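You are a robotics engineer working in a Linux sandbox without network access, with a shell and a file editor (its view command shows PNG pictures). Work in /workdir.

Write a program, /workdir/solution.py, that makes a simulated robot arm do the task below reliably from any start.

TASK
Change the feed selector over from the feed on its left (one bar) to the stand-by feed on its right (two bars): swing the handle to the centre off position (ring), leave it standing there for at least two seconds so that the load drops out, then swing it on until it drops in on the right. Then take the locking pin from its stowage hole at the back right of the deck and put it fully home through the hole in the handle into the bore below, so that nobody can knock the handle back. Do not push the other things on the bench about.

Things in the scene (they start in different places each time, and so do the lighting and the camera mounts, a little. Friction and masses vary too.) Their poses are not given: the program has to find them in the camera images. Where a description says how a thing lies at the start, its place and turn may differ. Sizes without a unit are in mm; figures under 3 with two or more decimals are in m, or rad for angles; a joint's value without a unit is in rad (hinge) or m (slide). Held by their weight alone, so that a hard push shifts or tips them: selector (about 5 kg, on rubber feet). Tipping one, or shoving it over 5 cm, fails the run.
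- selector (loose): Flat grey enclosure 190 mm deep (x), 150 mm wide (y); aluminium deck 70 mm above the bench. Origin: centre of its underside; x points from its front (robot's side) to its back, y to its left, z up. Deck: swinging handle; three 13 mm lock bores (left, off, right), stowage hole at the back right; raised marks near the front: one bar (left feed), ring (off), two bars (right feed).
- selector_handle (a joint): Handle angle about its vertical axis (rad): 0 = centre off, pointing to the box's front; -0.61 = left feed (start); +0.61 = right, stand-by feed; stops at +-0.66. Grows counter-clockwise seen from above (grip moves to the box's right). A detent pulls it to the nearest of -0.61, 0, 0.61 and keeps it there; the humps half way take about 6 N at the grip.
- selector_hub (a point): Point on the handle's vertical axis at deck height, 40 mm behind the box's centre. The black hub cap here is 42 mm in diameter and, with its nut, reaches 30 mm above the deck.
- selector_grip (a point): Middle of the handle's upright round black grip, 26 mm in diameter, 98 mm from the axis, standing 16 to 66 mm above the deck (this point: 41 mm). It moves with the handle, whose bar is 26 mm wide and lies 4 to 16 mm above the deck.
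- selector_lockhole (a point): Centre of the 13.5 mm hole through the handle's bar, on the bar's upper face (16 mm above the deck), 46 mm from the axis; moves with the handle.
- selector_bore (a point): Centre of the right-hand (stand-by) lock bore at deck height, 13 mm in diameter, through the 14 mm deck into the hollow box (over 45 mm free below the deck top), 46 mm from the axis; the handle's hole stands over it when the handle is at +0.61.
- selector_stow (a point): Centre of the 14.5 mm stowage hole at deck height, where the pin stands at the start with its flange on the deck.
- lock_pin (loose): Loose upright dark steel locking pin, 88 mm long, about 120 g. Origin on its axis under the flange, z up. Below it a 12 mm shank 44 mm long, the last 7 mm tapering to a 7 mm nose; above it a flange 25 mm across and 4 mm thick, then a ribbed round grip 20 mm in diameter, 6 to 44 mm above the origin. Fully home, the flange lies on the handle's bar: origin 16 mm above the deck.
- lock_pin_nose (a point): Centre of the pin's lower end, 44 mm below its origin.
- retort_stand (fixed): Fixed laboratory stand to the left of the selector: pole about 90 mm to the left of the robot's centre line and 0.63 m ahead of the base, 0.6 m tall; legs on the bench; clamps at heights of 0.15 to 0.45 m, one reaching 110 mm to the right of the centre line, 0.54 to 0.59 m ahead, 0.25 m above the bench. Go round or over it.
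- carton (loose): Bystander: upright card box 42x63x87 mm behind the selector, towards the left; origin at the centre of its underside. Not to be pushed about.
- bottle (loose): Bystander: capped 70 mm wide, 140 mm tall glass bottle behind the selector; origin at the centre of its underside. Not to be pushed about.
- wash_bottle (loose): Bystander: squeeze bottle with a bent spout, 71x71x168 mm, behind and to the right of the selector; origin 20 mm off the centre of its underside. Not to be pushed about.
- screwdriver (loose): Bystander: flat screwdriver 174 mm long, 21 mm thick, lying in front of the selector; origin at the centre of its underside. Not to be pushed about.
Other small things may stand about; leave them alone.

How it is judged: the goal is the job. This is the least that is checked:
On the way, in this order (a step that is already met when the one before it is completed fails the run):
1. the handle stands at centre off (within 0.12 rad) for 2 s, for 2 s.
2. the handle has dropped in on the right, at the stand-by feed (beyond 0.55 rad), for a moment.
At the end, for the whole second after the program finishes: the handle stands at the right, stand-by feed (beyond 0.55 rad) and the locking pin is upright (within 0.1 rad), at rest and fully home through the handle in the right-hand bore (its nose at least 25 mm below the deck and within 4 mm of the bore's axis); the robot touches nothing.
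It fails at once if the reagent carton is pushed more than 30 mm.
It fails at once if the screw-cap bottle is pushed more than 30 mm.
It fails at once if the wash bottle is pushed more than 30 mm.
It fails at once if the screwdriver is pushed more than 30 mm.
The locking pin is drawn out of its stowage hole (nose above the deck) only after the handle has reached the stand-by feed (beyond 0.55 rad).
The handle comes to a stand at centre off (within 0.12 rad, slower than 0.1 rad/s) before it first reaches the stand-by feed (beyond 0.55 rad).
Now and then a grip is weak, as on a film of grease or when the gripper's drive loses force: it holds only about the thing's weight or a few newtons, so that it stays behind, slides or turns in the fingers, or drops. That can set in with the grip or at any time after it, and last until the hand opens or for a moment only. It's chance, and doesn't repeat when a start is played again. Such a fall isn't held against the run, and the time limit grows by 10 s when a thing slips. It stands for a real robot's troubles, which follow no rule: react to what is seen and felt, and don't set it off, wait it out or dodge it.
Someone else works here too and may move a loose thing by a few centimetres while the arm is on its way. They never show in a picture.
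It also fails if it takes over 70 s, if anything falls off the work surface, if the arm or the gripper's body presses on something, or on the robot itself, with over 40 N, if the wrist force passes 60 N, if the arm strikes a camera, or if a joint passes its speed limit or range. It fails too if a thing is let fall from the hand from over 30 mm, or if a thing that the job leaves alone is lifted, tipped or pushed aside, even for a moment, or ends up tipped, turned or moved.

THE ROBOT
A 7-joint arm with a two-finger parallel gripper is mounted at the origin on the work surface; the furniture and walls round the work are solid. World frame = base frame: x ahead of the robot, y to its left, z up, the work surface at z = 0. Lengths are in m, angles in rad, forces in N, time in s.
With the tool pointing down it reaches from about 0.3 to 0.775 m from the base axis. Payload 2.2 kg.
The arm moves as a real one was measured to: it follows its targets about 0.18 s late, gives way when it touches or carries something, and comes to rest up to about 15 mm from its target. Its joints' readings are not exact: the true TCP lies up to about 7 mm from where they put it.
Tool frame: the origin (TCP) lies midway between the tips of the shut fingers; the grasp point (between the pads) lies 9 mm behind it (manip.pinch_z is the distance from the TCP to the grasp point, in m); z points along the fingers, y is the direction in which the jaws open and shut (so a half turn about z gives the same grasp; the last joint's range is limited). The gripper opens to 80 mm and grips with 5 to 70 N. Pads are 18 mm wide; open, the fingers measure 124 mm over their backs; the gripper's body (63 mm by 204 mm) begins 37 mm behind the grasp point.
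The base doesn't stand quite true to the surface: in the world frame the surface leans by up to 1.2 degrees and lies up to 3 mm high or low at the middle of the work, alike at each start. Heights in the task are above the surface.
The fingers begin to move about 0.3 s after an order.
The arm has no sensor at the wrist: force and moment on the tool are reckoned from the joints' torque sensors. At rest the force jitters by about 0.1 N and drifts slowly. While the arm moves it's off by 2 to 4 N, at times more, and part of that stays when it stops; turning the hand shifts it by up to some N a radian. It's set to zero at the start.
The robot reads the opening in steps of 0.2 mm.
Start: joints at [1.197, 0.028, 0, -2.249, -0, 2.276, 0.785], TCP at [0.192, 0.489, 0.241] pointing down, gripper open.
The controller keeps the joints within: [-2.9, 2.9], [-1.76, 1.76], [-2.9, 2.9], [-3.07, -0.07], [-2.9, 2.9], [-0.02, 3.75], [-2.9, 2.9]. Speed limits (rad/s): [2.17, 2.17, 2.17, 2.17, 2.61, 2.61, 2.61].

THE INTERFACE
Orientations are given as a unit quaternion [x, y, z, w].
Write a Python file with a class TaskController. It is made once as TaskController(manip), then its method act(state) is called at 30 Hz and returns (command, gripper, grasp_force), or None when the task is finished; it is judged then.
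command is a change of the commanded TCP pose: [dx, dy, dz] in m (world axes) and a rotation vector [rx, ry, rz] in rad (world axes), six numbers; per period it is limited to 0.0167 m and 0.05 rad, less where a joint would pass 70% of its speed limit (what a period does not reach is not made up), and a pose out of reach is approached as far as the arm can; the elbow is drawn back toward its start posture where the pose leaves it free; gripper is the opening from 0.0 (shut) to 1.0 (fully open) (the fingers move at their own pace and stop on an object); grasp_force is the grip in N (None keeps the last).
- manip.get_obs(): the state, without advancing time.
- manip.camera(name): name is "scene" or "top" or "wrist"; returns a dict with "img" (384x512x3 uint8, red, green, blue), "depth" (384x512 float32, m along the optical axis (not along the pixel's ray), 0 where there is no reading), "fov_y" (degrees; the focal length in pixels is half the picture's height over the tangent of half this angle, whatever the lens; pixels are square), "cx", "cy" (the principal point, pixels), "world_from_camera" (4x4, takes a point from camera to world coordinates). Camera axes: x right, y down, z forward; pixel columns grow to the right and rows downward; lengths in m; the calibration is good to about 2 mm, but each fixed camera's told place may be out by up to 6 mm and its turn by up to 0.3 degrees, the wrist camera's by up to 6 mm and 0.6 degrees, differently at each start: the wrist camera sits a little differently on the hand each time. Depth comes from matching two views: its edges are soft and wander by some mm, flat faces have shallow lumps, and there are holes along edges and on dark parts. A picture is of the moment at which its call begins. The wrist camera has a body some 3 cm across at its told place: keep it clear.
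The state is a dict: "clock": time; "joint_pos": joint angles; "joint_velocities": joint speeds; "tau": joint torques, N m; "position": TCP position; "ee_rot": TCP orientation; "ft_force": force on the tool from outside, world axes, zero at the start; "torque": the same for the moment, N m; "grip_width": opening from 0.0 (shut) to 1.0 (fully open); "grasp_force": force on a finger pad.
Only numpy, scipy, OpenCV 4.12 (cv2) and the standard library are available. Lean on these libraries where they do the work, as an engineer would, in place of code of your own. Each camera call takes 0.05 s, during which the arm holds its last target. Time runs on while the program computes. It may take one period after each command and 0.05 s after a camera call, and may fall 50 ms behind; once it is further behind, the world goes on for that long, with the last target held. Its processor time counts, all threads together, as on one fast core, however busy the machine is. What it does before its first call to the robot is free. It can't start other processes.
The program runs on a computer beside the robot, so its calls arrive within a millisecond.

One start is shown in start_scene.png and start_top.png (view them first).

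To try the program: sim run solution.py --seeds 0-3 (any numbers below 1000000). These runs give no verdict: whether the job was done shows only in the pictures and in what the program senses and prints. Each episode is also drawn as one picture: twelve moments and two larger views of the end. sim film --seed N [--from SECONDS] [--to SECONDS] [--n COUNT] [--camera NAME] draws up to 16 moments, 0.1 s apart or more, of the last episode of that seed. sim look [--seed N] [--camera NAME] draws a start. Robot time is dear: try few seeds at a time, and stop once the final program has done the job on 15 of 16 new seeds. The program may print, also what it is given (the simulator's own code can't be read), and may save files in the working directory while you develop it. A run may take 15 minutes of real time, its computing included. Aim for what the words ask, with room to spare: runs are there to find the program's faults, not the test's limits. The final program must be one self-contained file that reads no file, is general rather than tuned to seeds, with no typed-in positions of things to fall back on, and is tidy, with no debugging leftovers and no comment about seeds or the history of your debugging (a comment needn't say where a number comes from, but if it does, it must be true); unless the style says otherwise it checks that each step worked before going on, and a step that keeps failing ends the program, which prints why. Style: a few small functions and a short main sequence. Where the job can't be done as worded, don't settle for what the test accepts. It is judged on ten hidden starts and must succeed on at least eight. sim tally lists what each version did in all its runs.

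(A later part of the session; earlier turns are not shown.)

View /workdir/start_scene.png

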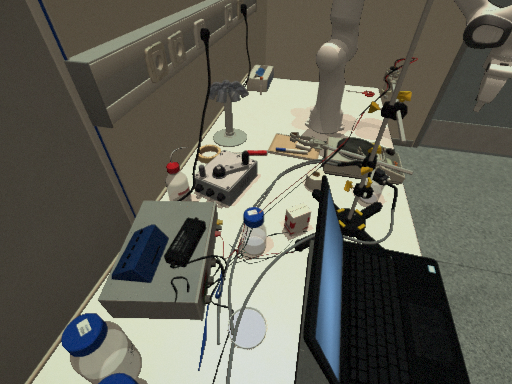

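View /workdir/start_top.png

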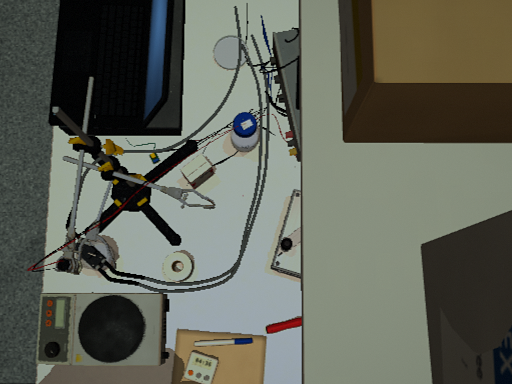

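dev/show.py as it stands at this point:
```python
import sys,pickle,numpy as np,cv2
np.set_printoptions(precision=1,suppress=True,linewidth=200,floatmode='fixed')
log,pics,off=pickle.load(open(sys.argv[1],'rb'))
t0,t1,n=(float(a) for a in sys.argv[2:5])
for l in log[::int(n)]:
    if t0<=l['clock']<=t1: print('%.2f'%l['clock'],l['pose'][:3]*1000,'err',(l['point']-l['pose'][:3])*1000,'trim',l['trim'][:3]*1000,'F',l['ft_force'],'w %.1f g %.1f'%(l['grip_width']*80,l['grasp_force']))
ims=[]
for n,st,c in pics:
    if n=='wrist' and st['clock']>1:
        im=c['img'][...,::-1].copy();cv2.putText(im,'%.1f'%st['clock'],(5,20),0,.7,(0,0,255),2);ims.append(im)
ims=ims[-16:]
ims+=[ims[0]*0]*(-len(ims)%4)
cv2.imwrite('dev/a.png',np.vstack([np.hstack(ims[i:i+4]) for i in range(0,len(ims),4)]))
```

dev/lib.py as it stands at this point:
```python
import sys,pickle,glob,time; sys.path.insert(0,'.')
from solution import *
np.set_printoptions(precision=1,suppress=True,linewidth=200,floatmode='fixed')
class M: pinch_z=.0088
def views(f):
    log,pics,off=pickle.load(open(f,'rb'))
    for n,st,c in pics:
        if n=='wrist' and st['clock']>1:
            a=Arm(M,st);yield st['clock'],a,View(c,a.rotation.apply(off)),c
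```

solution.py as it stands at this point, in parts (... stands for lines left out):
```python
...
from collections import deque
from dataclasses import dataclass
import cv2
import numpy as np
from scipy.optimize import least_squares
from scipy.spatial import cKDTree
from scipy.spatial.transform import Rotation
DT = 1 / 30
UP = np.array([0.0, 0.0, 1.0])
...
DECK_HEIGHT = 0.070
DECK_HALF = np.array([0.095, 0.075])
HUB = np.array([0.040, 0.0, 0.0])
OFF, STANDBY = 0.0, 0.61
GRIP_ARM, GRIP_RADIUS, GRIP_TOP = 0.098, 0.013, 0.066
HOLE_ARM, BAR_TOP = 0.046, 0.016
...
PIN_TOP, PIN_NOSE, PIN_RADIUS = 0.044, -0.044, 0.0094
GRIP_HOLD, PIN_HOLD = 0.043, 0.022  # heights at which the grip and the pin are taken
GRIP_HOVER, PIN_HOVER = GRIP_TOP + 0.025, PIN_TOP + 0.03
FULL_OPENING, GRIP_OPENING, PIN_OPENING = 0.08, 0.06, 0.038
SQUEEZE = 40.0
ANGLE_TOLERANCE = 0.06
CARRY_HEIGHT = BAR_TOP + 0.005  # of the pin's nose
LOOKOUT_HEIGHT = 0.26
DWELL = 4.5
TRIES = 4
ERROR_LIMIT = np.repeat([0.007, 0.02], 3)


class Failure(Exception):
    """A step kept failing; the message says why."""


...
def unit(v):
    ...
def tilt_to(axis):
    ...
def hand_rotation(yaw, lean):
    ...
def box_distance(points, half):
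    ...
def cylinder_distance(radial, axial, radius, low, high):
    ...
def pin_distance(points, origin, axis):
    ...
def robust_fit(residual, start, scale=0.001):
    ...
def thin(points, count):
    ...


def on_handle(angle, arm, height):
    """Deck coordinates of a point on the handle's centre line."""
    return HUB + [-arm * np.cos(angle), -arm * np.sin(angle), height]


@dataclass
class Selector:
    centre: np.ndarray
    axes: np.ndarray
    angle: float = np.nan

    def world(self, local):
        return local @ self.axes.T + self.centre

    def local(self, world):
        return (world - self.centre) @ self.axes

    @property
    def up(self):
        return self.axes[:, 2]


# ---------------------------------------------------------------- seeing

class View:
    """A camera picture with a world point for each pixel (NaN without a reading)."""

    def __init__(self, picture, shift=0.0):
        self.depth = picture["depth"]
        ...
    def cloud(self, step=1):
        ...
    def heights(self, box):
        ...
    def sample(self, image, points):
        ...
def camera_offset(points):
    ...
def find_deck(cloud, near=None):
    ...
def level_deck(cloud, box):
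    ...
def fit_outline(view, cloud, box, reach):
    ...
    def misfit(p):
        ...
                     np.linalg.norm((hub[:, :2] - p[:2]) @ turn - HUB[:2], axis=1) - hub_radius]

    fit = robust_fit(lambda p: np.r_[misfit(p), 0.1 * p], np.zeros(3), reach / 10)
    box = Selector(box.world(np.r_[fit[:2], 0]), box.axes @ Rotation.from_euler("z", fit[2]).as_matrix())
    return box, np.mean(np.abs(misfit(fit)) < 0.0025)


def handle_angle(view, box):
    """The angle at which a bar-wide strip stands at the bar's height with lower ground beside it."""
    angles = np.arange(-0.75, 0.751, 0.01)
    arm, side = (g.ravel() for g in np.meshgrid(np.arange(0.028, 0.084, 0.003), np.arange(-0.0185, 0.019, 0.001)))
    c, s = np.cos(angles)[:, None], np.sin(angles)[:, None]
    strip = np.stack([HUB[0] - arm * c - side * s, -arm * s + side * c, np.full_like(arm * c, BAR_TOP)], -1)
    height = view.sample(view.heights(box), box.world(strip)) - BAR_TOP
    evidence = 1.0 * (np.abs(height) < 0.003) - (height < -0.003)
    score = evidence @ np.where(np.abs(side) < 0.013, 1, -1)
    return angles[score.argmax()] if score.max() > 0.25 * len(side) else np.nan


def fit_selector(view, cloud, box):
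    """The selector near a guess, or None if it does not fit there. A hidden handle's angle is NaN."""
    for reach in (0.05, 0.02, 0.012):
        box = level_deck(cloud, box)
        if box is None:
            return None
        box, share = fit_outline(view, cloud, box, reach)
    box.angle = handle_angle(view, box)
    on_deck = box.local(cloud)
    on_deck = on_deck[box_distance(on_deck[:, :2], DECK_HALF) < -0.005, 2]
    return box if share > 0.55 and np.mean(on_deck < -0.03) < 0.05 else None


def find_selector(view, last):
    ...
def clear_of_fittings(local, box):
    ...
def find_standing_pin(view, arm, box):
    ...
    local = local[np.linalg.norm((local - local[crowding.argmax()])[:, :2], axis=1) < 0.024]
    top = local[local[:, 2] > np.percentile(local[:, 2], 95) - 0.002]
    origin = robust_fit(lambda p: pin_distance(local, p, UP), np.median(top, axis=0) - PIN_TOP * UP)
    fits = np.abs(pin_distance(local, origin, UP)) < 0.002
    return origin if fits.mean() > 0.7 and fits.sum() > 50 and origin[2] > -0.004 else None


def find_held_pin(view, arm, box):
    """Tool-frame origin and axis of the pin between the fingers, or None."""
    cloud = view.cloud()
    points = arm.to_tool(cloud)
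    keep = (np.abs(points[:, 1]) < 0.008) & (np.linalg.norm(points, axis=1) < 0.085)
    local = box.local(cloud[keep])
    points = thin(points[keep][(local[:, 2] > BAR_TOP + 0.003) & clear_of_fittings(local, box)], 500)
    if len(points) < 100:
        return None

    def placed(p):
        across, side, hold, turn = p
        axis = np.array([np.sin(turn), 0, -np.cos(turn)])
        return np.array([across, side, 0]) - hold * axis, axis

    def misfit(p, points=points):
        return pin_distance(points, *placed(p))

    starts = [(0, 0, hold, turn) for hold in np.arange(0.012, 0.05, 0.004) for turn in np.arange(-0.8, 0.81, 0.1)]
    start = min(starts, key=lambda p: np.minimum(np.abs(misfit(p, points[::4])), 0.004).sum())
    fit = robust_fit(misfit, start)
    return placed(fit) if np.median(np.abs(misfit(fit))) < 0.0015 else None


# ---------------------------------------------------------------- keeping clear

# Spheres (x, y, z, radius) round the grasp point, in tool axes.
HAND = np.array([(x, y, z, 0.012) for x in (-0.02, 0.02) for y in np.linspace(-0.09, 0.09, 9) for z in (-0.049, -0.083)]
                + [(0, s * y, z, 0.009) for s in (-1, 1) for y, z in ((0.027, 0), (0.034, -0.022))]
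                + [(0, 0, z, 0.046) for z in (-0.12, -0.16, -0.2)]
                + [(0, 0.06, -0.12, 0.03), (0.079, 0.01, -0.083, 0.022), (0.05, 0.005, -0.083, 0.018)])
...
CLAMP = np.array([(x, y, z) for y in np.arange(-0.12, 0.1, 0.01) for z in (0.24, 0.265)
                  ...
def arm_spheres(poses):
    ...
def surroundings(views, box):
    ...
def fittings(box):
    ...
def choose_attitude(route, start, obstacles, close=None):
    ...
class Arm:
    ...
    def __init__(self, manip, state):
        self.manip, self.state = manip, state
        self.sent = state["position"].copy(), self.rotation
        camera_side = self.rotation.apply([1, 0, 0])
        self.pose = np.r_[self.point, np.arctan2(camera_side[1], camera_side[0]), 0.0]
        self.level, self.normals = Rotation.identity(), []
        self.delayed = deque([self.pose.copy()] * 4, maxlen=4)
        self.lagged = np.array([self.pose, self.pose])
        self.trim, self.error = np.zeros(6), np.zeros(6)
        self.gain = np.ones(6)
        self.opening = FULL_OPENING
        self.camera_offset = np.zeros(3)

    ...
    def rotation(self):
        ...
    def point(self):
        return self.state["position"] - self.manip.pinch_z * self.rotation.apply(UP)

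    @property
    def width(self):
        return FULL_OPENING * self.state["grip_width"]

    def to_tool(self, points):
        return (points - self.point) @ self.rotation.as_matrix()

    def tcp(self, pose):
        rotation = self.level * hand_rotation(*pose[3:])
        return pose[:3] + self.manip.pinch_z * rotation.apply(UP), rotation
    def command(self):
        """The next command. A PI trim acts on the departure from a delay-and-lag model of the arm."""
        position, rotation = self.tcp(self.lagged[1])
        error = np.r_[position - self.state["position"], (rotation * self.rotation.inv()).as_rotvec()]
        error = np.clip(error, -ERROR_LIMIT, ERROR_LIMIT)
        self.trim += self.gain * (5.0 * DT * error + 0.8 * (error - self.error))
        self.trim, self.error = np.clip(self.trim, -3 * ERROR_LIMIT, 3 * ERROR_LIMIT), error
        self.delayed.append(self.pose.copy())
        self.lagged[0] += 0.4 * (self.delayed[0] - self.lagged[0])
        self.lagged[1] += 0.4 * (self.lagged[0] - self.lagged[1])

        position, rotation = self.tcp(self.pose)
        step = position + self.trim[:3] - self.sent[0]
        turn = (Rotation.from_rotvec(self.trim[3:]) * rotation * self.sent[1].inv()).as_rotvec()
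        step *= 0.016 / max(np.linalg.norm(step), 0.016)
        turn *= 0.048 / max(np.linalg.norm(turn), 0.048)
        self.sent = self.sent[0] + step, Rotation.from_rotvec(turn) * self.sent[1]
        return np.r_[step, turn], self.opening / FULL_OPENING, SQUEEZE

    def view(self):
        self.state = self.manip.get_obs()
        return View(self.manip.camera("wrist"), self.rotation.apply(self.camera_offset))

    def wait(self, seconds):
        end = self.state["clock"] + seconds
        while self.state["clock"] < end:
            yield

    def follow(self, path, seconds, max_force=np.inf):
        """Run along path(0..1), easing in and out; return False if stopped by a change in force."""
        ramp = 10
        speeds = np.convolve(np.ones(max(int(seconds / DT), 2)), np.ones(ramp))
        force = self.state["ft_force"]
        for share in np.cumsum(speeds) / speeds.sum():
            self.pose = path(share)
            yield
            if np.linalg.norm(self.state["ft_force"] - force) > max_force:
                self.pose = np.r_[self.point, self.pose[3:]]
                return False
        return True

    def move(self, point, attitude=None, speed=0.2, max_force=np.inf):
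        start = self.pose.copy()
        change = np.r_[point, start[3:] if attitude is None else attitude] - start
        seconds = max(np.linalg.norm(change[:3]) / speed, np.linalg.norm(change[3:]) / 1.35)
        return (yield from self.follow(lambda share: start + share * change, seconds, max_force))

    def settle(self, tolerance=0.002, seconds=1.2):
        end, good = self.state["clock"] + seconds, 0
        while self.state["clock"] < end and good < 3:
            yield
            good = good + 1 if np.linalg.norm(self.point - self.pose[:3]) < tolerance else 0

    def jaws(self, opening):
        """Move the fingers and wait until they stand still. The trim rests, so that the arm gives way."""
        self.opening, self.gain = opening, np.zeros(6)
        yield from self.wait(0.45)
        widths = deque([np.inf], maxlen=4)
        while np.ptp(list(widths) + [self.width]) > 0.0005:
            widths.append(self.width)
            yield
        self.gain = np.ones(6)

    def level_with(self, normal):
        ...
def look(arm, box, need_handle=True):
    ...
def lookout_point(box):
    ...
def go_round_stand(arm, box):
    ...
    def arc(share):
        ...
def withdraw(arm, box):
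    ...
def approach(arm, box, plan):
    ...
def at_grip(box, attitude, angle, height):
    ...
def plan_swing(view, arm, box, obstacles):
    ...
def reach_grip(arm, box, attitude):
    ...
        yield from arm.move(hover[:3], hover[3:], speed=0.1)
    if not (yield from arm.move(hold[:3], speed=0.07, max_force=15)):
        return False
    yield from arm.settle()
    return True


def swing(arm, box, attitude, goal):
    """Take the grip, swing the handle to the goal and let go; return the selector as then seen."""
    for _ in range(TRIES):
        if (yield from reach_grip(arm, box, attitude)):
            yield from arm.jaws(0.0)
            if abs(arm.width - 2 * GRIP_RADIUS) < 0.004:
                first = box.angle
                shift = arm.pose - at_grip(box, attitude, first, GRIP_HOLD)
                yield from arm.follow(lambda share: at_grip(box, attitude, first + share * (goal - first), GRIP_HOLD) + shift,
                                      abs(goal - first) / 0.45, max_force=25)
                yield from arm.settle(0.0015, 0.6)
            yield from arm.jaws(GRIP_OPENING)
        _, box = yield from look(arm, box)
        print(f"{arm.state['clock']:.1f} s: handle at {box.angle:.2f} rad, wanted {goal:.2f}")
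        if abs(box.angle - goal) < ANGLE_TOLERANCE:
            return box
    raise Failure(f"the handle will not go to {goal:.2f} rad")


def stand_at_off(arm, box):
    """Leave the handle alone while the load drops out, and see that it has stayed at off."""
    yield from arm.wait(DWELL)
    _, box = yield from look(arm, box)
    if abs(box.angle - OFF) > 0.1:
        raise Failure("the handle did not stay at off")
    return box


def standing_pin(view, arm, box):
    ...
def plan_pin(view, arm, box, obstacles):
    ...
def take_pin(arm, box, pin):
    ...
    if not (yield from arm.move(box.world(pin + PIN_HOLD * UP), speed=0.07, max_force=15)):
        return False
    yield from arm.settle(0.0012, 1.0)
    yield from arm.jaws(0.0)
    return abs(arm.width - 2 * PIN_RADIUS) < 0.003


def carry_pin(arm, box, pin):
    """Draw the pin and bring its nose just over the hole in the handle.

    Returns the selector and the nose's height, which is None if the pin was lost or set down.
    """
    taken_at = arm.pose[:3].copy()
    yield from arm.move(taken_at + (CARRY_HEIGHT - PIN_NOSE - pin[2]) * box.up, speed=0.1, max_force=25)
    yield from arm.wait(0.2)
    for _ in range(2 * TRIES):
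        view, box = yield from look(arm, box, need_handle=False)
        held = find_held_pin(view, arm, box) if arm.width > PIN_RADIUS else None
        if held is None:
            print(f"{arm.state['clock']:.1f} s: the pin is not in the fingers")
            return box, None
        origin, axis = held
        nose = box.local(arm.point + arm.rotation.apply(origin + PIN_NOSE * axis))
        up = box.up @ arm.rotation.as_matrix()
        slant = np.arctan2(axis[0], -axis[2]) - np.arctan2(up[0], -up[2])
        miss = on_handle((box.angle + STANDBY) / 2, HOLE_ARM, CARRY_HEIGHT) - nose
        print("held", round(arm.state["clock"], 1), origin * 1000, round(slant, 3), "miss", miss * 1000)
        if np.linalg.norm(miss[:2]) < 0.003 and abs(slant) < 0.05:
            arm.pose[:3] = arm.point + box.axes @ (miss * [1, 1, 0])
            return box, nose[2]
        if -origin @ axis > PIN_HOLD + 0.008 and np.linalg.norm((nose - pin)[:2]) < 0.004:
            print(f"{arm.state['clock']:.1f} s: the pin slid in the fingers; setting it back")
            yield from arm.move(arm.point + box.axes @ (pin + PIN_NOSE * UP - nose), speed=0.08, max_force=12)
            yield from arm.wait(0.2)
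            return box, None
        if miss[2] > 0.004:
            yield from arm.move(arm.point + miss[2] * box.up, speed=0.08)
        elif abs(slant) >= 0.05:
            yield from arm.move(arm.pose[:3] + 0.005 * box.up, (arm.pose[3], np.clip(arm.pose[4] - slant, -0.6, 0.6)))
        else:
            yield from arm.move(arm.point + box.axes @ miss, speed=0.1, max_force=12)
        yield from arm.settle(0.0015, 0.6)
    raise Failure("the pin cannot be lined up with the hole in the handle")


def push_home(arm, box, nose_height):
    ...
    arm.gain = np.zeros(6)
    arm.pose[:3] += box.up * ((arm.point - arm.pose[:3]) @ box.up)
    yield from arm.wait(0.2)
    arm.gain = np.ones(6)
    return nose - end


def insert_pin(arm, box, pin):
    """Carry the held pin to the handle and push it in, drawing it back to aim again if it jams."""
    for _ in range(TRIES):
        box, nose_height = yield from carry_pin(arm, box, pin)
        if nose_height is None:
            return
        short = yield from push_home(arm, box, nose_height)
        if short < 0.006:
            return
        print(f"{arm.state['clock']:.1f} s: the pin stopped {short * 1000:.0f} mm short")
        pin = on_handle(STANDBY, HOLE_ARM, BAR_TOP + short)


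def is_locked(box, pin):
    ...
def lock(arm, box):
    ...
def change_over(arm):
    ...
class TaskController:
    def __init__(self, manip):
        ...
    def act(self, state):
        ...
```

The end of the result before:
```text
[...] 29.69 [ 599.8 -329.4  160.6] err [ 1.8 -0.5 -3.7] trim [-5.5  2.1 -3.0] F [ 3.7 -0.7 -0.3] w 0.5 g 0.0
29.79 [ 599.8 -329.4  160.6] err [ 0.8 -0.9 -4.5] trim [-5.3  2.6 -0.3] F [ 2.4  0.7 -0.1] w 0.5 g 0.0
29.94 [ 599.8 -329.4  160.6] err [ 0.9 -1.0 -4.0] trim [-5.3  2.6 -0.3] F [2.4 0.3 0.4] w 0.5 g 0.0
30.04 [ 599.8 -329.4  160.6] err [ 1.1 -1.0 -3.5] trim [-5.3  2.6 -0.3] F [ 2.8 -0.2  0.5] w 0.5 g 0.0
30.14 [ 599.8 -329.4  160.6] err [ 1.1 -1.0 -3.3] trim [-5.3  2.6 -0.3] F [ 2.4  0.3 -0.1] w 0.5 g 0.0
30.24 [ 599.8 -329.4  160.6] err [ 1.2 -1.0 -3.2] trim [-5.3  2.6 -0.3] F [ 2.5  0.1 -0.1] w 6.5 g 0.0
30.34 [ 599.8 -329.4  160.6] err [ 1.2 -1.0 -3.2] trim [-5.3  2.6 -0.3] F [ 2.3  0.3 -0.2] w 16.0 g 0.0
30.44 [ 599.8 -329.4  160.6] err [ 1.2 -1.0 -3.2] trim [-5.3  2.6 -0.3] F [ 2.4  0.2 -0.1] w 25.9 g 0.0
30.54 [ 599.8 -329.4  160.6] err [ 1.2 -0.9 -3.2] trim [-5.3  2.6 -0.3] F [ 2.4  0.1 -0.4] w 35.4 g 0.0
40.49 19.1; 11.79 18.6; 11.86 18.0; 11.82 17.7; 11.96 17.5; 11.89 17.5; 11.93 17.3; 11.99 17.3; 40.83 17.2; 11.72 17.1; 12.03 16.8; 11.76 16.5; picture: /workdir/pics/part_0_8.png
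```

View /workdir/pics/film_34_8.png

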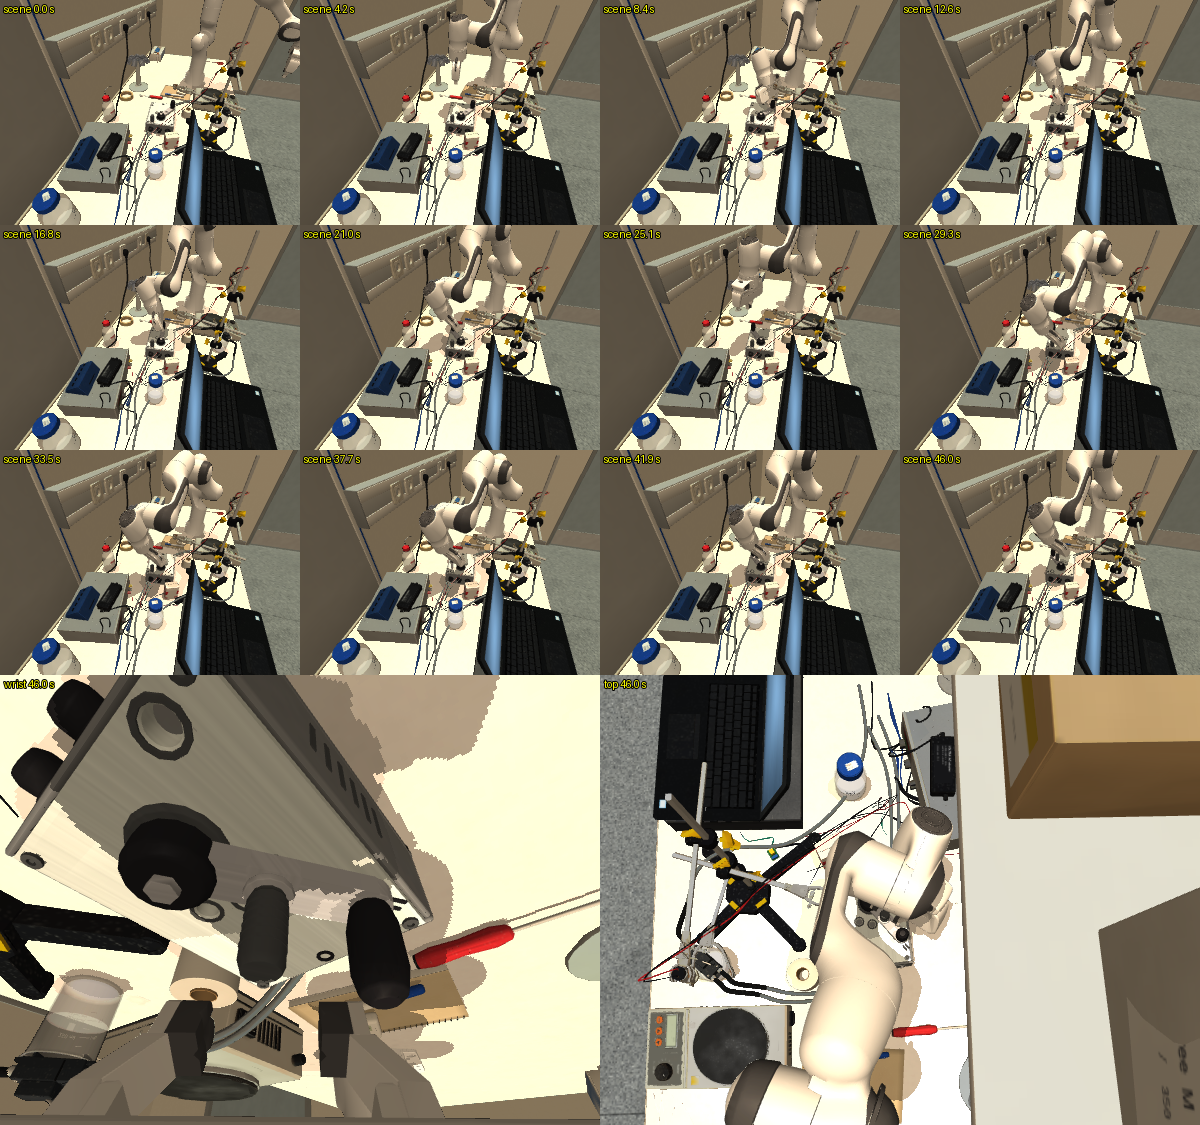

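```bash
cd /workdir; python3 dev/show.py dev/rec_215860495.pkl 8.5 12.6 4;python3 dev/show.py dev/rec_215860495.pkl 36.9 41.5 4; python3 dev/show.py dev/rec_215790557.pkl 9.5 13 4
```

```text
8.59 [ 503.5 -211.9  117.5] err [ 0.5 -0.4 -1.0] trim [-1.7 -0.5 -3.9] F [10.2  1.6  1.4] w 59.9 g 0.0
8.72 [ 503.5 -211.9  117.5] err [ 0.5 -0.4 -1.0] trim [-1.7 -0.5 -3.9] F [10.3  1.0  1.6] w 56.7 g 0.0
8.86 [ 503.5 -211.9  117.5] err [ 0.5 -0.3 -1.0] trim [-1.7 -0.5 -3.9] F [9.8 1.2 1.7] w 44.4 g 0.0
8.99 [ 503.5 -211.9  117.5] err [ 0.6 -0.2 -1.0] trim [-1.7 -0.5 -3.9] F [10.1  1.1  1.5] w 31.3 g 0.0
9.12 [ 503.5 -211.9  117.5] err [ 0.6 -0.2 -1.1] trim [-1.7 -0.5 -3.9] F [9.1 1.7 2.9] w 25.0 g 40.0
9.26 [ 502.9 -212.5  117.5] err [ 1.2  0.5 -1.1] trim [-2.0 -0.4 -3.3] F [9.0 1.7 2.9] w 25.0 g 40.0
9.39 [ 500.6 -214.9  117.5] err [ 3.5  2.8 -1.1] trim [-2.5 -0.5 -2.6] F [7.9 2.2 3.1] w 25.0 g 40.0
9.53 [ 496.9 -219.1  117.5] err [ 6.8  6.6 -1.2] trim [-4.0 -1.4 -1.8] F [7.3 2.8 5.0] w 25.0 g 40.0
9.66 [ 493.2 -223.9  117.6] err [ 8.5  9.3 -1.3] trim [-5.9 -3.0 -1.0] F [8.8 4.3 5.1] w 25.0 g 40.1
9.79 [ 489.8 -228.8  117.7] err [ 8.1  9.9 -1.4] trim [-7.2 -3.9 -0.1] F [8.4 4.8 3.9] w 25.0 g 40.0
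9.93 [ 486.7 -234.0  117.7] err [ 7.3 10.0 -1.5] trim [-8.1 -4.6  0.8] F [10.8  5.6  3.0] w 25.0 g 40.0
10.06 [ 484.0 -239.4  117.8] err [ 6.3  9.8 -1.6] trim [-8.7 -4.6  1.9] F [8.5 6.8 0.7] w 25.0 g 40.0
10.19 [ 481.5 -244.9  117.9] err [ 5.0  8.8 -1.7] trim [-8.6 -3.4  3.0] F [ 8.5  5.4 -0.6] w 25.0 g 40.1
10.32 [ 479.5 -250.6  117.9] err [ 3.9  7.6 -1.7] trim [-8.2 -1.1  4.1] F [10.8  4.5 -5.0] w 25.0 g 40.1
10.46 [ 477.7 -256.3  118.0] err [ 3.3  7.6 -1.8] trim [-8.3  0.8  5.2] F [13.9  2.9 -7.2] w 25.0 g 40.0
10.59 [ 476.7 -260.7  118.1] err [ 2.8  7.4 -1.9] trim [-8.8  1.1  6.5] F [17.7 -2.5 -8.5] w 25.0 g 40.0
10.72 [ 476.2 -262.8  118.1] err [ 2.1  5.6 -2.0] trim [-9.7  0.2  7.8] F [ 19.0  -0.4 -11.6] w 25.0 g 40.0
10.86 [ 476.2 -263.0  118.1] err [ 1.5  2.8 -2.0] trim [-10.6  -0.7   9.2] F [ 19.4   0.8 -10.2] w 25.0 g 40.0
10.99 [ 476.2 -263.0  118.1] err [ 1.2  1.3 -2.0] trim [-11.4  -1.3  10.5] F [ 19.3   1.1 -10.4] w 25.0 g 40.0
11.12 [ 476.2 -263.0  118.1] err [ 1.1  0.7 -2.0] trim [-12.1  -1.5  11.8] F [ 18.4   1.0 -12.3] w 25.0 g 40.0
11.26 [ 476.2 -263.0  118.1] err [ 1.0  0.4 -2.0] trim [-12.8  -1.7  13.1] F [ 18.2   0.9 -12.8] w 25.0 g 40.0
11.39 [ 476.2 -263.0  118.1] err [ 1.0  0.4 -1.9] trim [-13.3  -1.9  14.1] F [ 18.7   0.7 -14.1] w 25.0 g 40.0
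11.53 [ 476.2 -263.0  118.1] err [ 1.0  0.4 -1.9] trim [-13.3  -1.9  14.1] F [ 18.5   0.8 -14.4] w 25.0 g 40.0
11.66 [ 476.2 -263.0  118.1] err [ 1.0  0.4 -1.9] trim [-13.3  -1.9  14.1] F [ 18.4   0.5 -14.5] w 25.0 g 40.0
11.79 [ 476.2 -263.0  118.1] err [-1.5  0.9 -0.3] trim [-13.3  -1.9  14.1] F [7.8 2.3 0.4] w 31.0 g 0.0
11.93 [ 476.2 -263.0  118.1] err [-4.4  0.2  6.3] trim [-13.3  -1.9  14.1] F [ 8.5  3.6 -0.5] w 43.9 g 0.0
12.06 [ 476.2 -263.0  118.1] err [-4.9 -0.3 10.6] trim [-13.3  -1.9  14.1] F [ 8.8  2.2 -1.2] w 56.7 g 0.0
12.19 [ 476.2 -263.0  118.1] err [-5.1 -0.3 11.2] trim [-13.3  -1.9  14.1] F [ 7.9  2.4 -1.2] w 59.9 g 0.0
12.38 [ 476.2 -263.0  118.1] err [-5.1 -0.3 11.1] trim [-11.5  -1.8  11.7] F [ 7.6  3.0 -1.2] w 59.9 g 0.0
12.51 [ 476.2 -263.0  118.1] err [-5.1 -0.2 11.1] trim [-8.0 -1.7  7.1] F [ 7.6  3.2 -1.1] w 59.9 g 0.0
36.91 [ 529.8 -301.2  158.8] err [-1.3  1.1  0.5] trim [-4.8 -0.3  3.1] F [ 1.6 -0.5 -1.3] w 18.9 g 40.0
37.09 [ 529.6 -300.1  159.3] err [-1.3 -0.2 -0.0] trim [-3.9 -0.9  3.0] F [ 1.2 -0.7 -0.8] w 18.9 g 40.0
37.23 [ 529.6 -300.1  159.3] err [-1.3 -0.3 -0.0] trim [-3.0 -1.0  3.0] F [ 1.0 -0.7 -0.8] w 18.9 g 40.0
37.36 [ 529.6 -300.1  159.3] err [-1.3 -0.3 -0.0] trim [-2.2 -0.6  3.0] F [ 1.0 -0.7 -1.0] w 18.9 g 40.0
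37.49 [ 529.6 -300.1  159.3] err [-1.3 -0.3 -0.0] trim [-1.3 -0.3  3.0] F [ 1.0 -0.5 -0.7] w 18.9 g 40.0
37.62 [ 529.6 -300.1  159.3] err [-1.3 -0.3 -0.0] trim [-0.5 -0.1  3.0] F [ 1.0 -0.5 -0.8] w 18.9 g 40.0
37.76 [ 529.6 -300.1  159.3] err [-1.3 -0.3 -0.0] trim [0.4 0.0 3.0] F [ 0.7 -0.5 -1.1] w 18.9 g 40.0
37.89 [ 529.6 -300.1  159.3] err [-1.3 -0.3 -0.0] trim [1.2 0.2 3.0] F [ 0.4 -0.4 -1.3] w 18.9 g 40.0
38.02 [ 529.6 -300.1  159.3] err [-1.3 -0.3 -0.0] trim [2.1 0.4 3.0] F [ 0.5 -0.5 -1.1] w 18.9 g 40.0
38.16 [ 529.6 -300.1  159.3] err [-1.3 -0.3 -0.0] trim [2.9 0.6 3.0] F [ 0.4 -0.4 -1.3] w 18.9 g 40.0
38.29 [ 529.6 -300.1  159.3] err [-1.3 -0.2 -0.0] trim [3.8 0.7 3.0] F [ 0.5 -0.7 -1.5] w 18.9 g 40.0
38.42 [ 529.6 -300.1  158.3] err [-1.1  0.0  1.0] trim [4.4 0.6 3.0] F [ 0.8 -1.0 -1.8] w 18.9 g 40.0
38.56 [ 529.6 -300.1  156.3] err [-0.9  0.4  3.0] trim [4.9 0.1 3.0] F [ 1.6 -0.5 -0.9] w 18.9 g 40.0
38.69 [ 529.6 -300.1  154.3] err [-0.9  0.5  5.0] trim [ 5.4 -0.3  3.0] F [ 1.8 -0.2 -1.1] w 18.9 g 40.0
38.83 [ 529.7 -300.1  152.3] err [-0.9  0.5  6.8] trim [ 6.1 -0.7  3.0] F [ 1.6 -0.5 -1.2] w 18.9 g 40.0
38.96 [ 529.7 -300.1  150.3] err [-0.9  0.5  7.5] trim [ 6.6 -1.0  3.0] F [ 2.2 -0.4 -0.5] w 18.9 g 40.0
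39.09 [ 529.7 -300.1  148.3] err [-0.8  0.5  7.4] trim [ 7.1 -1.3  3.0] F [ 1.6 -1.4 -0.2] w 18.9 g 40.0
39.23 [ 529.7 -300.1  146.3] err [-0.7  0.5  7.0] trim [ 7.5 -1.6  3.0] F [ 0.6 -1.3  1.0] w 18.9 g 40.0
39.36 [ 529.7 -300.2  142.6] err [-0.6  0.4  8.4] trim [ 7.7 -1.8  3.0] F [2.2 0.0 0.2] w 18.9 g 40.0
39.49 [ 529.8 -300.2  137.3] err [-0.4  0.4 11.4] trim [ 7.7 -1.8  3.0] F [1.2 0.4 0.8] w 18.9 g 40.0
39.62 [ 529.8 -300.2  131.9] err [-0.2  0.3 12.9] trim [ 7.7 -1.8  3.0] F [ 0.2 -0.0  0.6] w 18.9 g 40.0
39.76 [ 529.9 -300.2  126.6] err [-0.1  0.3 12.8] trim [ 7.7 -1.8  3.0] F [ 0.3  0.2 -0.5] w 18.9 g 40.0
39.89 [ 529.9 -300.3  121.3] err [-0.1  0.4 12.3] trim [ 7.7 -1.8  3.0] F [ 2.1  1.4 -0.3] w 18.9 g 40.0
40.02 [ 530.0 -300.3  115.9] err [-0.0  0.4 12.2] trim [ 7.7 -1.8  3.0] F [ 1.7  0.1 -0.3] w 18.9 g 40.0
40.16 [ 530.0 -300.3  110.6] err [-0.1  0.5 12.4] trim [ 7.7 -1.8  3.0] F [2.9 0.1 0.4] w 18.9 g 40.0
40.29 [ 530.1 -300.4  105.3] err [-0.1  0.5 12.6] trim [ 7.7 -1.8  3.0] F [ 3.1 -1.2  0.4] w 18.9 g 40.0
40.42 [ 530.1 -300.4   99.9] err [-0.2  0.6 12.7] trim [ 7.7 -1.8  3.0] F [ 1.6 -1.8  0.7] w 18.9 g 40.0
40.56 [ 530.0 -300.3  110.3] err [0.4 0.1 0.2] trim [ 7.7 -1.8  3.0] F [-1.2 -1.3  5.3] w 18.9 g 40.0
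40.69 [ 530.0 -300.3  110.3] err [0.6 0.0 0.4] trim [ 7.7 -1.8  3.0] F [-1.3 -0.6  0.9] w 18.9 g 40.0
40.83 [ 530.0 -300.3  110.3] err [0.6 0.0 0.4] trim [ 7.7 -1.8  3.0] F [-1.2 -0.6  1.0] w 18.9 g 40.0
40.96 [ 530.0 -300.3  110.3] err [ 0.6 -0.0  0.4] trim [ 7.7 -1.8  3.0] F [-1.1 -0.4  1.0] w 18.9 g 40.0
41.09 [ 530.0 -300.3  110.3] err [ 0.9 -0.1  0.6] trim [ 7.7 -1.8  3.0] F [ 1.9 -0.0  0.0] w 22.3 g 0.0
41.23 [ 530.0 -300.3  110.3] err [ 2.5 -1.0  2.2] trim [ 7.7 -1.8  3.0] F [ 1.5  0.5 -0.7] w 34.4 g 0.0
41.36 [ 530.0 -300.3  110.3] err [ 3.2 -1.4  2.9] trim [ 7.7 -1.8  3.0] F [ 1.2 -0.3 -0.1] w 37.8 g 0.0
41.49 [ 530.0 -300.3  112.5] err [ 3.2 -1.4  0.7] trim [ 6.6 -1.3  2.0] F [ 1.7 -0.2 -0.6] w 38.1 g 0.0
9.56 [ 543.0 -165.3  117.1] err [1.4 1.5 0.8] trim [ 1.8  0.8 -2.7] F [ 3.8 -0.5 -2.6] w 58.9 g 0.0
9.69 [ 543.0 -165.3  117.1] err [1.5 1.4 0.9] trim [ 1.8  0.8 -2.7] F [ 3.3 -0.1 -2.0] w 47.5 g 0.0
9.82 [ 543.0 -165.3  117.1] err [1.5 1.3 1.1] trim [ 1.8  0.8 -2.7] F [ 2.9  0.2 -1.7] w 34.4 g 0.0
9.96 [ 543.0 -165.3  117.1] err [1.2 1.8 0.9] trim [ 1.8  0.8 -2.7] F [0.4 0.5 3.5] w 25.0 g 40.0
10.09 [ 542.7 -165.6  117.1] err [1.4 2.0 1.0] trim [ 1.4  0.3 -3.1] F [0.3 1.3 0.9] w 25.0 g 40.0
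10.22 [ 540.7 -167.5  117.1] err [3.4 3.8 1.0] trim [ 0.6 -0.9 -3.8] F [0.7 1.3 0.9] w 25.0 g 40.0
10.36 [ 537.2 -171.2  117.2] err [6.4 7.1 0.8] trim [-0.8 -2.6 -4.3] F [0.0 2.9 6.0] w 25.0 g 40.0
10.49 [ 533.2 -175.7  117.2] err [7.7 9.2 0.8] trim [-1.6 -4.0 -4.8] F [5.1 3.0 3.4] w 25.0 g 40.0
10.62 [ 529.6 -180.6  117.2] err [ 7.7 10.1  0.8] trim [-2.4 -5.2 -5.3] F [9.2 2.2 1.3] w 25.0 g 40.0
10.76 [ 526.3 -185.6  117.3] err [ 7.5 10.9  0.6] trim [-3.5 -6.9 -5.7] F [8.0 3.2 2.7] w 25.0 g 40.0
10.89 [ 523.2 -190.8  117.3] err [ 6.6 10.8  0.5] trim [-4.1 -7.9 -6.0] F [6.2 3.3 3.2] w 25.0 g 40.0
11.03 [ 520.5 -196.2  117.4] err [ 5.4 10.0  0.3] trim [-3.9 -7.8 -6.2] F [5.1 3.3 0.9] w 25.0 g 40.0
11.16 [ 518.2 -201.7  117.4] err [4.2 8.9 0.2] trim [-3.4 -6.5 -6.4] F [7.9 3.0 0.9] w 25.0 g 40.1
11.29 [ 516.2 -207.4  117.5] err [3.5 8.4 0.1] trim [-3.0 -5.1 -6.5] F [5.2 0.5 2.9] w 25.0 g 40.1
11.43 [ 514.7 -212.3  117.6] err [3.0 8.3 0.0] trim [-3.3 -4.8 -6.5] F [7.0 0.8 2.3] w 25.0 g 40.1
11.56 [ 514.1 -215.0  117.6] err [ 2.3  6.5 -0.0] trim [-4.0 -5.4 -6.5] F [6.6 1.8 1.3] w 25.0 g 40.0
11.69 [ 514.0 -215.4  117.6] err [ 1.6  3.7 -0.1] trim [-4.8 -6.7 -6.4] F [6.1 2.3 1.6] w 25.0 g 40.0
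11.82 [ 514.0 -215.4  117.6] err [ 1.2  1.9 -0.1] trim [-5.5 -7.7 -6.3] F [5.6 3.3 1.3] w 25.0 g 40.0
11.96 [ 514.0 -215.4  117.6] err [ 0.9  1.0 -0.1] trim [-6.1 -8.1 -6.3] F [5.6 3.8 1.4] w 25.0 g 40.0
12.09 [ 514.0 -215.4  117.6] err [ 0.9  0.7 -0.1] trim [-6.2 -8.2 -6.3] F [6.9 4.4 1.8] w 25.0 g 40.0
12.22 [ 514.0 -215.4  117.6] err [ 0.8  0.6 -0.1] trim [-6.2 -8.2 -6.3] F [7.0 4.1 1.9] w 25.0 g 40.0
12.36 [ 514.0 -215.4  117.6] err [ 0.7  0.4 -0.1] trim [-6.2 -8.2 -6.3] F [5.0 2.1 1.2] w 26.2 g 0.3
12.49 [ 514.0 -215.4  117.6] err [-2.8 -2.4 -1.7] trim [-6.2 -8.2 -6.3] F [2.5 2.1 0.6] w 37.3 g 0.0
12.62 [ 514.0 -215.4  117.6] err [-4.9 -4.5 -3.5] trim [-6.2 -8.2 -6.3] F [2.5 1.9 0.5] w 50.4 g 0.0
12.76 [ 514.0 -215.4  117.6] err [-5.2 -4.8 -4.1] trim [-6.2 -8.2 -6.3] F [3.2 2.3 1.2] w 59.2 g 0.0
12.89 [ 514.0 -215.4  117.6] err [-5.2 -4.8 -4.1] trim [-6.2 -8.2 -6.3] F [3.1 2.1 1.3] w 59.9 g 0.0
```

```bash
cd /workdir; python3 - <<'E'
s=open('solution.py').read()
def cut(a,b,new):
    global s
    i=s.index(a);j=s.index(b,i);s=s[:i]+new+s[j:]
def rep(a,b):
    global s
    assert a in s,a
    s=s.replace(a,b)
# handle angle refinement
rep("""def fit_selector(""",'''def grip_angle(cloud, box, angle):
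    """The handle's angle refined on its upright grip, if enough of that is seen."""
    local = box.local(cloud)
    near = np.linalg.norm((local - on_handle(angle, GRIP_ARM, 0))[:, :2], axis=1) < GRIP_RADIUS + 0.005
    local = thin(local[near & (local[:, 2] > 0.028) & (local[:, 2] < GRIP_TOP - 0.003)], 300)
    if len(local) < 40:
        return angle
    core = np.clip(local[:, 2:], None, GRIP_TOP - 0.012) * UP  # the grip ends in a dome

    def misfit(p):
        return np.linalg.norm(local - core - on_handle(p[0], GRIP_ARM, 0), axis=1) - 0.012

    fit = robust_fit(misfit, [angle])
    return fit[0] if np.median(np.abs(misfit(fit))) < 0.0015 else angle


def fit_selector(''')
rep("def handle_angle(","def bar_angle(")
rep("box.angle = handle_angle(view, box)","box.angle = grip_angle(cloud, box, bar_angle(view, box))")
# held pin
cut("def find_held_pin","# ---------------------------------------------------------------- keeping",'''def find_held_pin(view, arm, box):
    """Tool-frame origin and axis of the pin between the fingers, or None."""
    cloud = view.cloud()
    points = arm.to_tool(cloud)
    keep = (np.abs(points[:, 1]) < np.where(points[:, 2] > 0.018, 0.025, 0.008)) & (np.linalg.norm(points, axis=1) < 0.1)
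    keep &= (points[:, 2] > -0.02) | (points[:, 0] < 0.02)  # not the gripper's body
    local = box.local(cloud[keep])
    points = thin(points[keep][(local[:, 2] > BAR_TOP + 0.003) & clear_of_fittings(local, box)], 500)
    if len(points) < 100:
        return None

    def placed(p):
        across, side, hold, turn, roll = p
        axis = unit(np.array([np.sin(turn), roll, -np.cos(turn)]))
        return np.array([across, side, 0]) - hold * axis, axis

    def misfit(p, points=points):
        return pin_distance(points, *placed(p))

    starts = [(0, 0, hold, turn, 0) for hold in np.arange(0.014, 0.052, 0.004) for turn in np.arange(-0.8, 0.81, 0.1)]
    start = min(starts, key=lambda p: np.minimum(np.abs(misfit(p, points[::4])), 0.004).sum())
    fit = robust_fit(misfit, start)
    return placed(fit) if np.median(np.abs(misfit(fit))) < 0.0015 else None


''')
# arm
rep("self.gain = np.ones(6)\n        self.opening","self.trim_along(FREE)\n        self.opening")
rep("self.trim += self.gain * (","self.trim += self.trimmed @ (")
rep("        self.opening, self.gain = opening, np.zeros(6)\n","        self.opening = opening\n        self.trim_along(HELD)\n")
rep("        self.gain = np.ones(6)\n\n    def level_with","""        self.trim_along(FREE)

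    def trim_along(self, directions):
        \"\"\"Trim only along these orthonormal motions; in all others the arm gives way.\"\"\"
        self.trimmed = np.transpose(directions) @ directions

    def level_with""")
rep(" The trim rests, so that the arm gives way.","")
rep("ERROR_LIMIT = ","FREE = np.eye(6)  # motions (dx, dy, dz, rx, ry, rz) along which the arm's target is trimmed\nLEVEL, HELD = FREE[[0, 1, 3, 4, 5]], FREE[:0]\nERROR_LIMIT = ")
rep("    def to_tool(",'''    @property
    def grip_weak(self):
        return self.state["grasp_force"] < 0.5 * SQUEEZE

    def to_tool(''')
cut("    def follow(","    def settle",'''    def follow(self, path, seconds, max_force=np.inf, carrying=False):
        """Run along path(0..1), easing in and out.

        Stops and returns False if the force changes by max_force or a carrying grip turns weak.
        """
        speeds = np.convolve(np.ones(max(int(seconds / DT), 2)), np.ones(10))
        force, firm = self.state["ft_force"], carrying and not self.grip_weak
        for share in np.cumsum(speeds) / speeds.sum():
            self.pose = path(share)
            yield
            if np.linalg.norm(self.state["ft_force"] - force) > max_force or (firm and self.grip_weak):
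                self.pose[:3] = self.point
                return False
        return True

    def move(self, point, attitude=None, speed=0.2, **guards):
        start = self.pose.copy()
        change = np.r_[point, start[3:] if attitude is None else attitude] - start
        seconds = max(np.linalg.norm(change[:3]) / speed, np.linalg.norm(change[3:]) / 1.35)
        return (yield from self.follow(lambda share: start + share * change, seconds, **guards))

''')
cut("def swing(","        _, box = yield from look(arm, box)\n        print",'''def turn_handle(arm, box, attitude, goal):
    """Lead the held grip along its arc, giving way across it."""
    shift = arm.pose - at_grip(box, attitude, box.angle, GRIP_HOLD)

    def arc(share):
        angle = box.angle + share * (goal - box.angle)
        arm.trim_along([np.r_[box.axes @ [np.sin(angle), -np.cos(angle), 0], 0, 0, 0]])
        return at_grip(box, attitude, angle, GRIP_HOLD) + shift

    yield from arm.follow(arc, abs(goal - box.angle) / 0.45, max_force=25)
    yield from arm.wait(0.5)


def swing(arm, box, attitude, goal):
    """Take the grip, swing the handle to the goal and let go; return the selector as then seen."""
    for _ in range(TRIES):
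        if (yield from reach_grip(arm, box, attitude)):
            yield from arm.jaws(0.0)
            if abs(arm.width - 2 * GRIP_RADIUS) < 0.004:
                yield from turn_handle(arm, box, attitude, goal)
            yield from arm.jaws(GRIP_OPENING)
''')
cut("def carry_pin","def insert_pin",'''def see_held_pin(arm, box):
    """The selector and the pin in the fingers, which is None if it is not there."""
    view, box = yield from look(arm, box, need_handle=False)
    found = find_held_pin(view, arm, box) if arm.width > PIN_RADIUS else None
    if found is None:
        return box, None
    origin, axis = found
    up = box.up @ arm.rotation.as_matrix()
    return box, HeldPin(nose=box.local(arm.point + arm.rotation.apply(origin + PIN_NOSE * axis)),
                        slid=-origin @ axis - PIN_HOLD,
                        slant=np.arctan2(axis[0], -axis[2]) - np.arctan2(up[0], -up[2]))


def regrip(arm, box, held):
    """Right a pin that has slid down onto its nose, slide the fingers down it and grip afresh."""
    over_nose = box.world(held.nose + (PIN_HOLD - PIN_NOSE) * UP)
    yield from arm.move(over_nose + (arm.point - over_nose) @ box.up * box.up, speed=0.05)
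    yield from arm.settle(0.001, 0.8)
    yield from arm.move(over_nose, speed=0.05, max_force=12)
    yield from arm.settle(0.001, 0.8)
    arm.opening = arm.width + 0.005
    yield from arm.wait(0.12)
    yield from arm.jaws(0.0)


def carry_pin(arm, box, pin):
    """Draw the pin and bring its nose just over the hole in the handle.

    Returns the selector and the nose's height, which is None if the pin was lost or set back.
    """
    yield from arm.move(arm.pose[:3] + (CARRY_HEIGHT + 0.002 - PIN_NOSE - pin[2]) * box.up,
                        speed=0.1, max_force=25, carrying=True)
    yield from arm.wait(0.2)
    for _ in range(3 * TRIES):
        box, held = yield from see_held_pin(arm, box)
        if held is None:
            arm.say("the pin is not in the fingers")
            return box, None
        miss = on_handle((box.angle + STANDBY) / 2, HOLE_ARM, CARRY_HEIGHT) - held.nose
        print("held", round(arm.state["clock"], 1), held.nose * 1000, round(held.slid * 1000, 1), round(held.slant, 3), "miss", miss * 1000, arm.grip_weak)
        if np.linalg.norm(miss[:2]) < 0.003 and abs(held.slant) < 0.05 and held.nose[2] > BAR_TOP:
            arm.pose[:3] = arm.point + box.axes @ (miss * [1, 1, 0])
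            return box, held.nose[2]
        if (arm.grip_weak or held.slid > 0.008) and np.linalg.norm((held.nose - pin)[:2]) < 0.004:
            arm.say("the grip is slipping; setting the pin back")
            yield from arm.move(arm.point + box.axes @ (pin + PIN_NOSE * UP - held.nose), speed=0.08, max_force=12)
            yield from arm.wait(0.3)
            return box, None
        if np.linalg.norm(miss[:2]) < 0.003 and held.nose[2] <= BAR_TOP:
            return box, held.nose[2]
        if arm.grip_weak and held.slid > 0.003 and miss[2] > 0.003:
            arm.say("the pin has slid down onto its nose; gripping it afresh")
            yield from regrip(arm, box, held)
        elif miss[2] > 0.004:
            yield from arm.move(arm.point + miss[2] * box.up, speed=0.08, carrying=True)
        elif abs(held.slant) >= 0.05:
            arm.say("the pin has turned in the fingers; leaning the hand to right it")
            yield from arm.move(arm.pose[:3] + 0.005 * box.up, (arm.pose[3], np.clip(arm.pose[4] - held.slant, -0.6, 0.6)))
        else:
            yield from arm.move(arm.point + box.axes @ miss, speed=0.07, max_force=12, carrying=True)
        yield from arm.settle(0.0015, 0.6)
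    raise Failure("the pin cannot be lined up with the hole in the handle")


def push_home(arm, box, nose_height):
    """Lower the pin until it meets resistance; return how far it then is from fully home."""
    start, force, patience = arm.point, arm.state["ft_force"], arm.state["clock"] + 1.0
    end = BAR_TOP + PIN_NOSE
    nose = nose_height
    while (arm.state["ft_force"] - force) @ box.up < 11 and nose > end - 0.003:
        entered = nose < BAR_TOP - 0.003
        arm.trim_along(HELD if entered else LEVEL)
        if entered or np.linalg.norm((arm.point - arm.pose[:3])[:2]) < 0.0015 or arm.state["clock"] > patience:
            arm.pose[:3] -= box.up * DT * (0.035 if entered and nose > end + 0.012 else 0.018)
        yield
        nose = nose_height + (arm.point - start) @ box.up
    print("pushed", arm.state["clock"], nose - end)
    arm.pose[:3] += box.up * ((arm.point - arm.pose[:3]) @ box.up)
    yield from arm.wait(0.2)
    arm.trim_along(FREE)
    return nose - end


''')
rep("# ---------------------------------------------------------------- seeing",'''@dataclass
class HeldPin:
    nose: np.ndarray  # deck coordinates
    slid: float  # how much higher than meant the fingers hold it
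    slant: float  # from upright, about the jaw axis


# ---------------------------------------------------------------- seeing''')
rep("    def view(self):",'''    def say(self, text):
        print(f"{self.state['clock']:5.1f} s: {text}")

    def view(self):''')
import re
s=re.sub(r'''print\(f"\{arm.state\['clock'\]:.1f\} s: (.*)"\)''',lambda m:'arm.say(%s"%s")'%('f' if '{' in m[1] else '',m[1]),s)
open('solution.py','w').write(s)
E
cat > dev/t3.py <<'E'
from lib import *
rng=np.random.default_rng(1)
for f in sorted(glob.glob('dev/rec_*'))[-8:]:
  b=find_deck(View(pickle.load(open(f,'rb'))[1][1][2]).cloud());o=[];X=[]
  for t,a,v,c in views(f):
    n=find_selector(v,b)
    if n is None: o.append('None');continue
    b=n;o.append('%.2f/%.3f'%(bar_angle(v,b),b.angle))
    for k in range(4):
        an=rng.uniform(0,6.3);g=Selector(b.centre+np.r_[np.cos(an),np.sin(an),0]*rng.uniform(.015,.05),Rotation.from_euler('z',rng.uniform(-.15,.15)).as_matrix()@b.axes)
        r=find_selector(v,g)
        if r is None or np.linalg.norm(r.centre-b.centre)>.002: X.append((round(t),None if r is None else (b.local(r.centre)*1000).round().tolist()))
    if 0.015<a.width<.022 and np.isfinite(b.angle):
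        h=find_held_pin(v,a,b);o.append('[held %s]'%(None if h is None else (np.r_[h[0]+PIN_NOSE*h[1]]*1000)))
  print(*o);print('    ',X)
E
python3 dev/t3.py
```

```text
-0.60/-0.607 -0.61/-0.612 0.01/0.006 0.01/0.007 0.61/0.605 0.58/0.598 0.61/0.610 0.61/0.615 0.62/0.610 [held [19.7 -0.7 62.5]] 0.58/0.596 [held [19.9 -0.5 62.2]] 0.59/0.611
     [(24, [1.0, -39.0, -0.0]), (25, [0.0, -42.0, -0.0])]
-0.60/-0.608 -0.61/-0.611 0.01/0.000 0.00/0.000 0.61/0.605 0.59/0.598 0.61/0.610 0.62/0.620 nan/nan 0.62/0.609 [held [-0.1 -0.2 66.1]] 0.62/0.618
     [(17, [-3.0, 41.0, -0.0]), (17, [-37.0, 0.0, -0.0])]
-0.59/-0.605 -0.61/-0.609 0.01/0.005 0.02/0.003 0.62/0.605 0.59/0.599 0.62/0.604 0.62/0.606 nan/nan nan/nan 0.63/0.617 [held [18.5 -0.1 63.6]] 0.63/0.618
     []
-0.59/-0.612 -0.60/-0.615 0.01/0.002 0.01/-0.000 0.66/0.609 0.59/0.599 0.65/0.602 0.62/0.605 0.63/0.605 0.64/0.602 0.64/0.606 [held [26.4  0.4 59.9]] 0.63/0.609 [held [26.6 -0.0 60.0]] 0.64/0.615
     [(21, [-26.0, 0.0, 0.0])]
-0.59/-0.600 -0.60/-0.616 0.03/0.003 0.03/0.005 0.62/0.575 0.58/0.581 0.63/0.630 0.62/0.620 nan/nan nan/nan 0.64/0.623 [held [ 8.7 -0.6 64.3]] 0.65/0.629
     [(13, [-36.0, 0.0, -0.0])]
-0.60/-0.609 -0.61/-0.613 0.00/0.000 0.00/0.000 0.60/0.601 0.59/0.597 0.61/0.610 0.60/0.612 0.61/0.603 [held [ 0.7 -0.4 66.2]] 0.61/0.606 [held [ 0.6 -0.5 66.2]] 0.59/0.601 [held [ 0.7 -0.9 66.1]] 0.60/0.606
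     [(26, [35.0, -0.0, -0.0])]
-0.60/-0.605 -0.60/-0.608 0.00/0.000 0.00/0.000 0.61/0.607 0.59/0.595 0.60/0.603 0.61/0.608 0.61/0.607 [held [11.3  0.5 65.5]] 0.59/0.602 [held [11.2  0.4 65.6]] 0.59/0.605
     []
-0.59/-0.598 -0.60/-0.603 0.01/-0.001 0.01/0.001 0.61/0.606 0.59/0.595 0.61/0.608 0.60/0.603 0.61/0.608 0.61/0.609 0.61/0.607 [held [ 1.4 -0.2 64.9]] 0.59/0.603 [held [ 1.3  0.5 64.8]] 0.60/0.607
     [(17, [-3.0, 41.0, -0.0]), (31, [33.0, -0.0, -0.0]), (35, [-0.0, 31.0, -0.0])]
```

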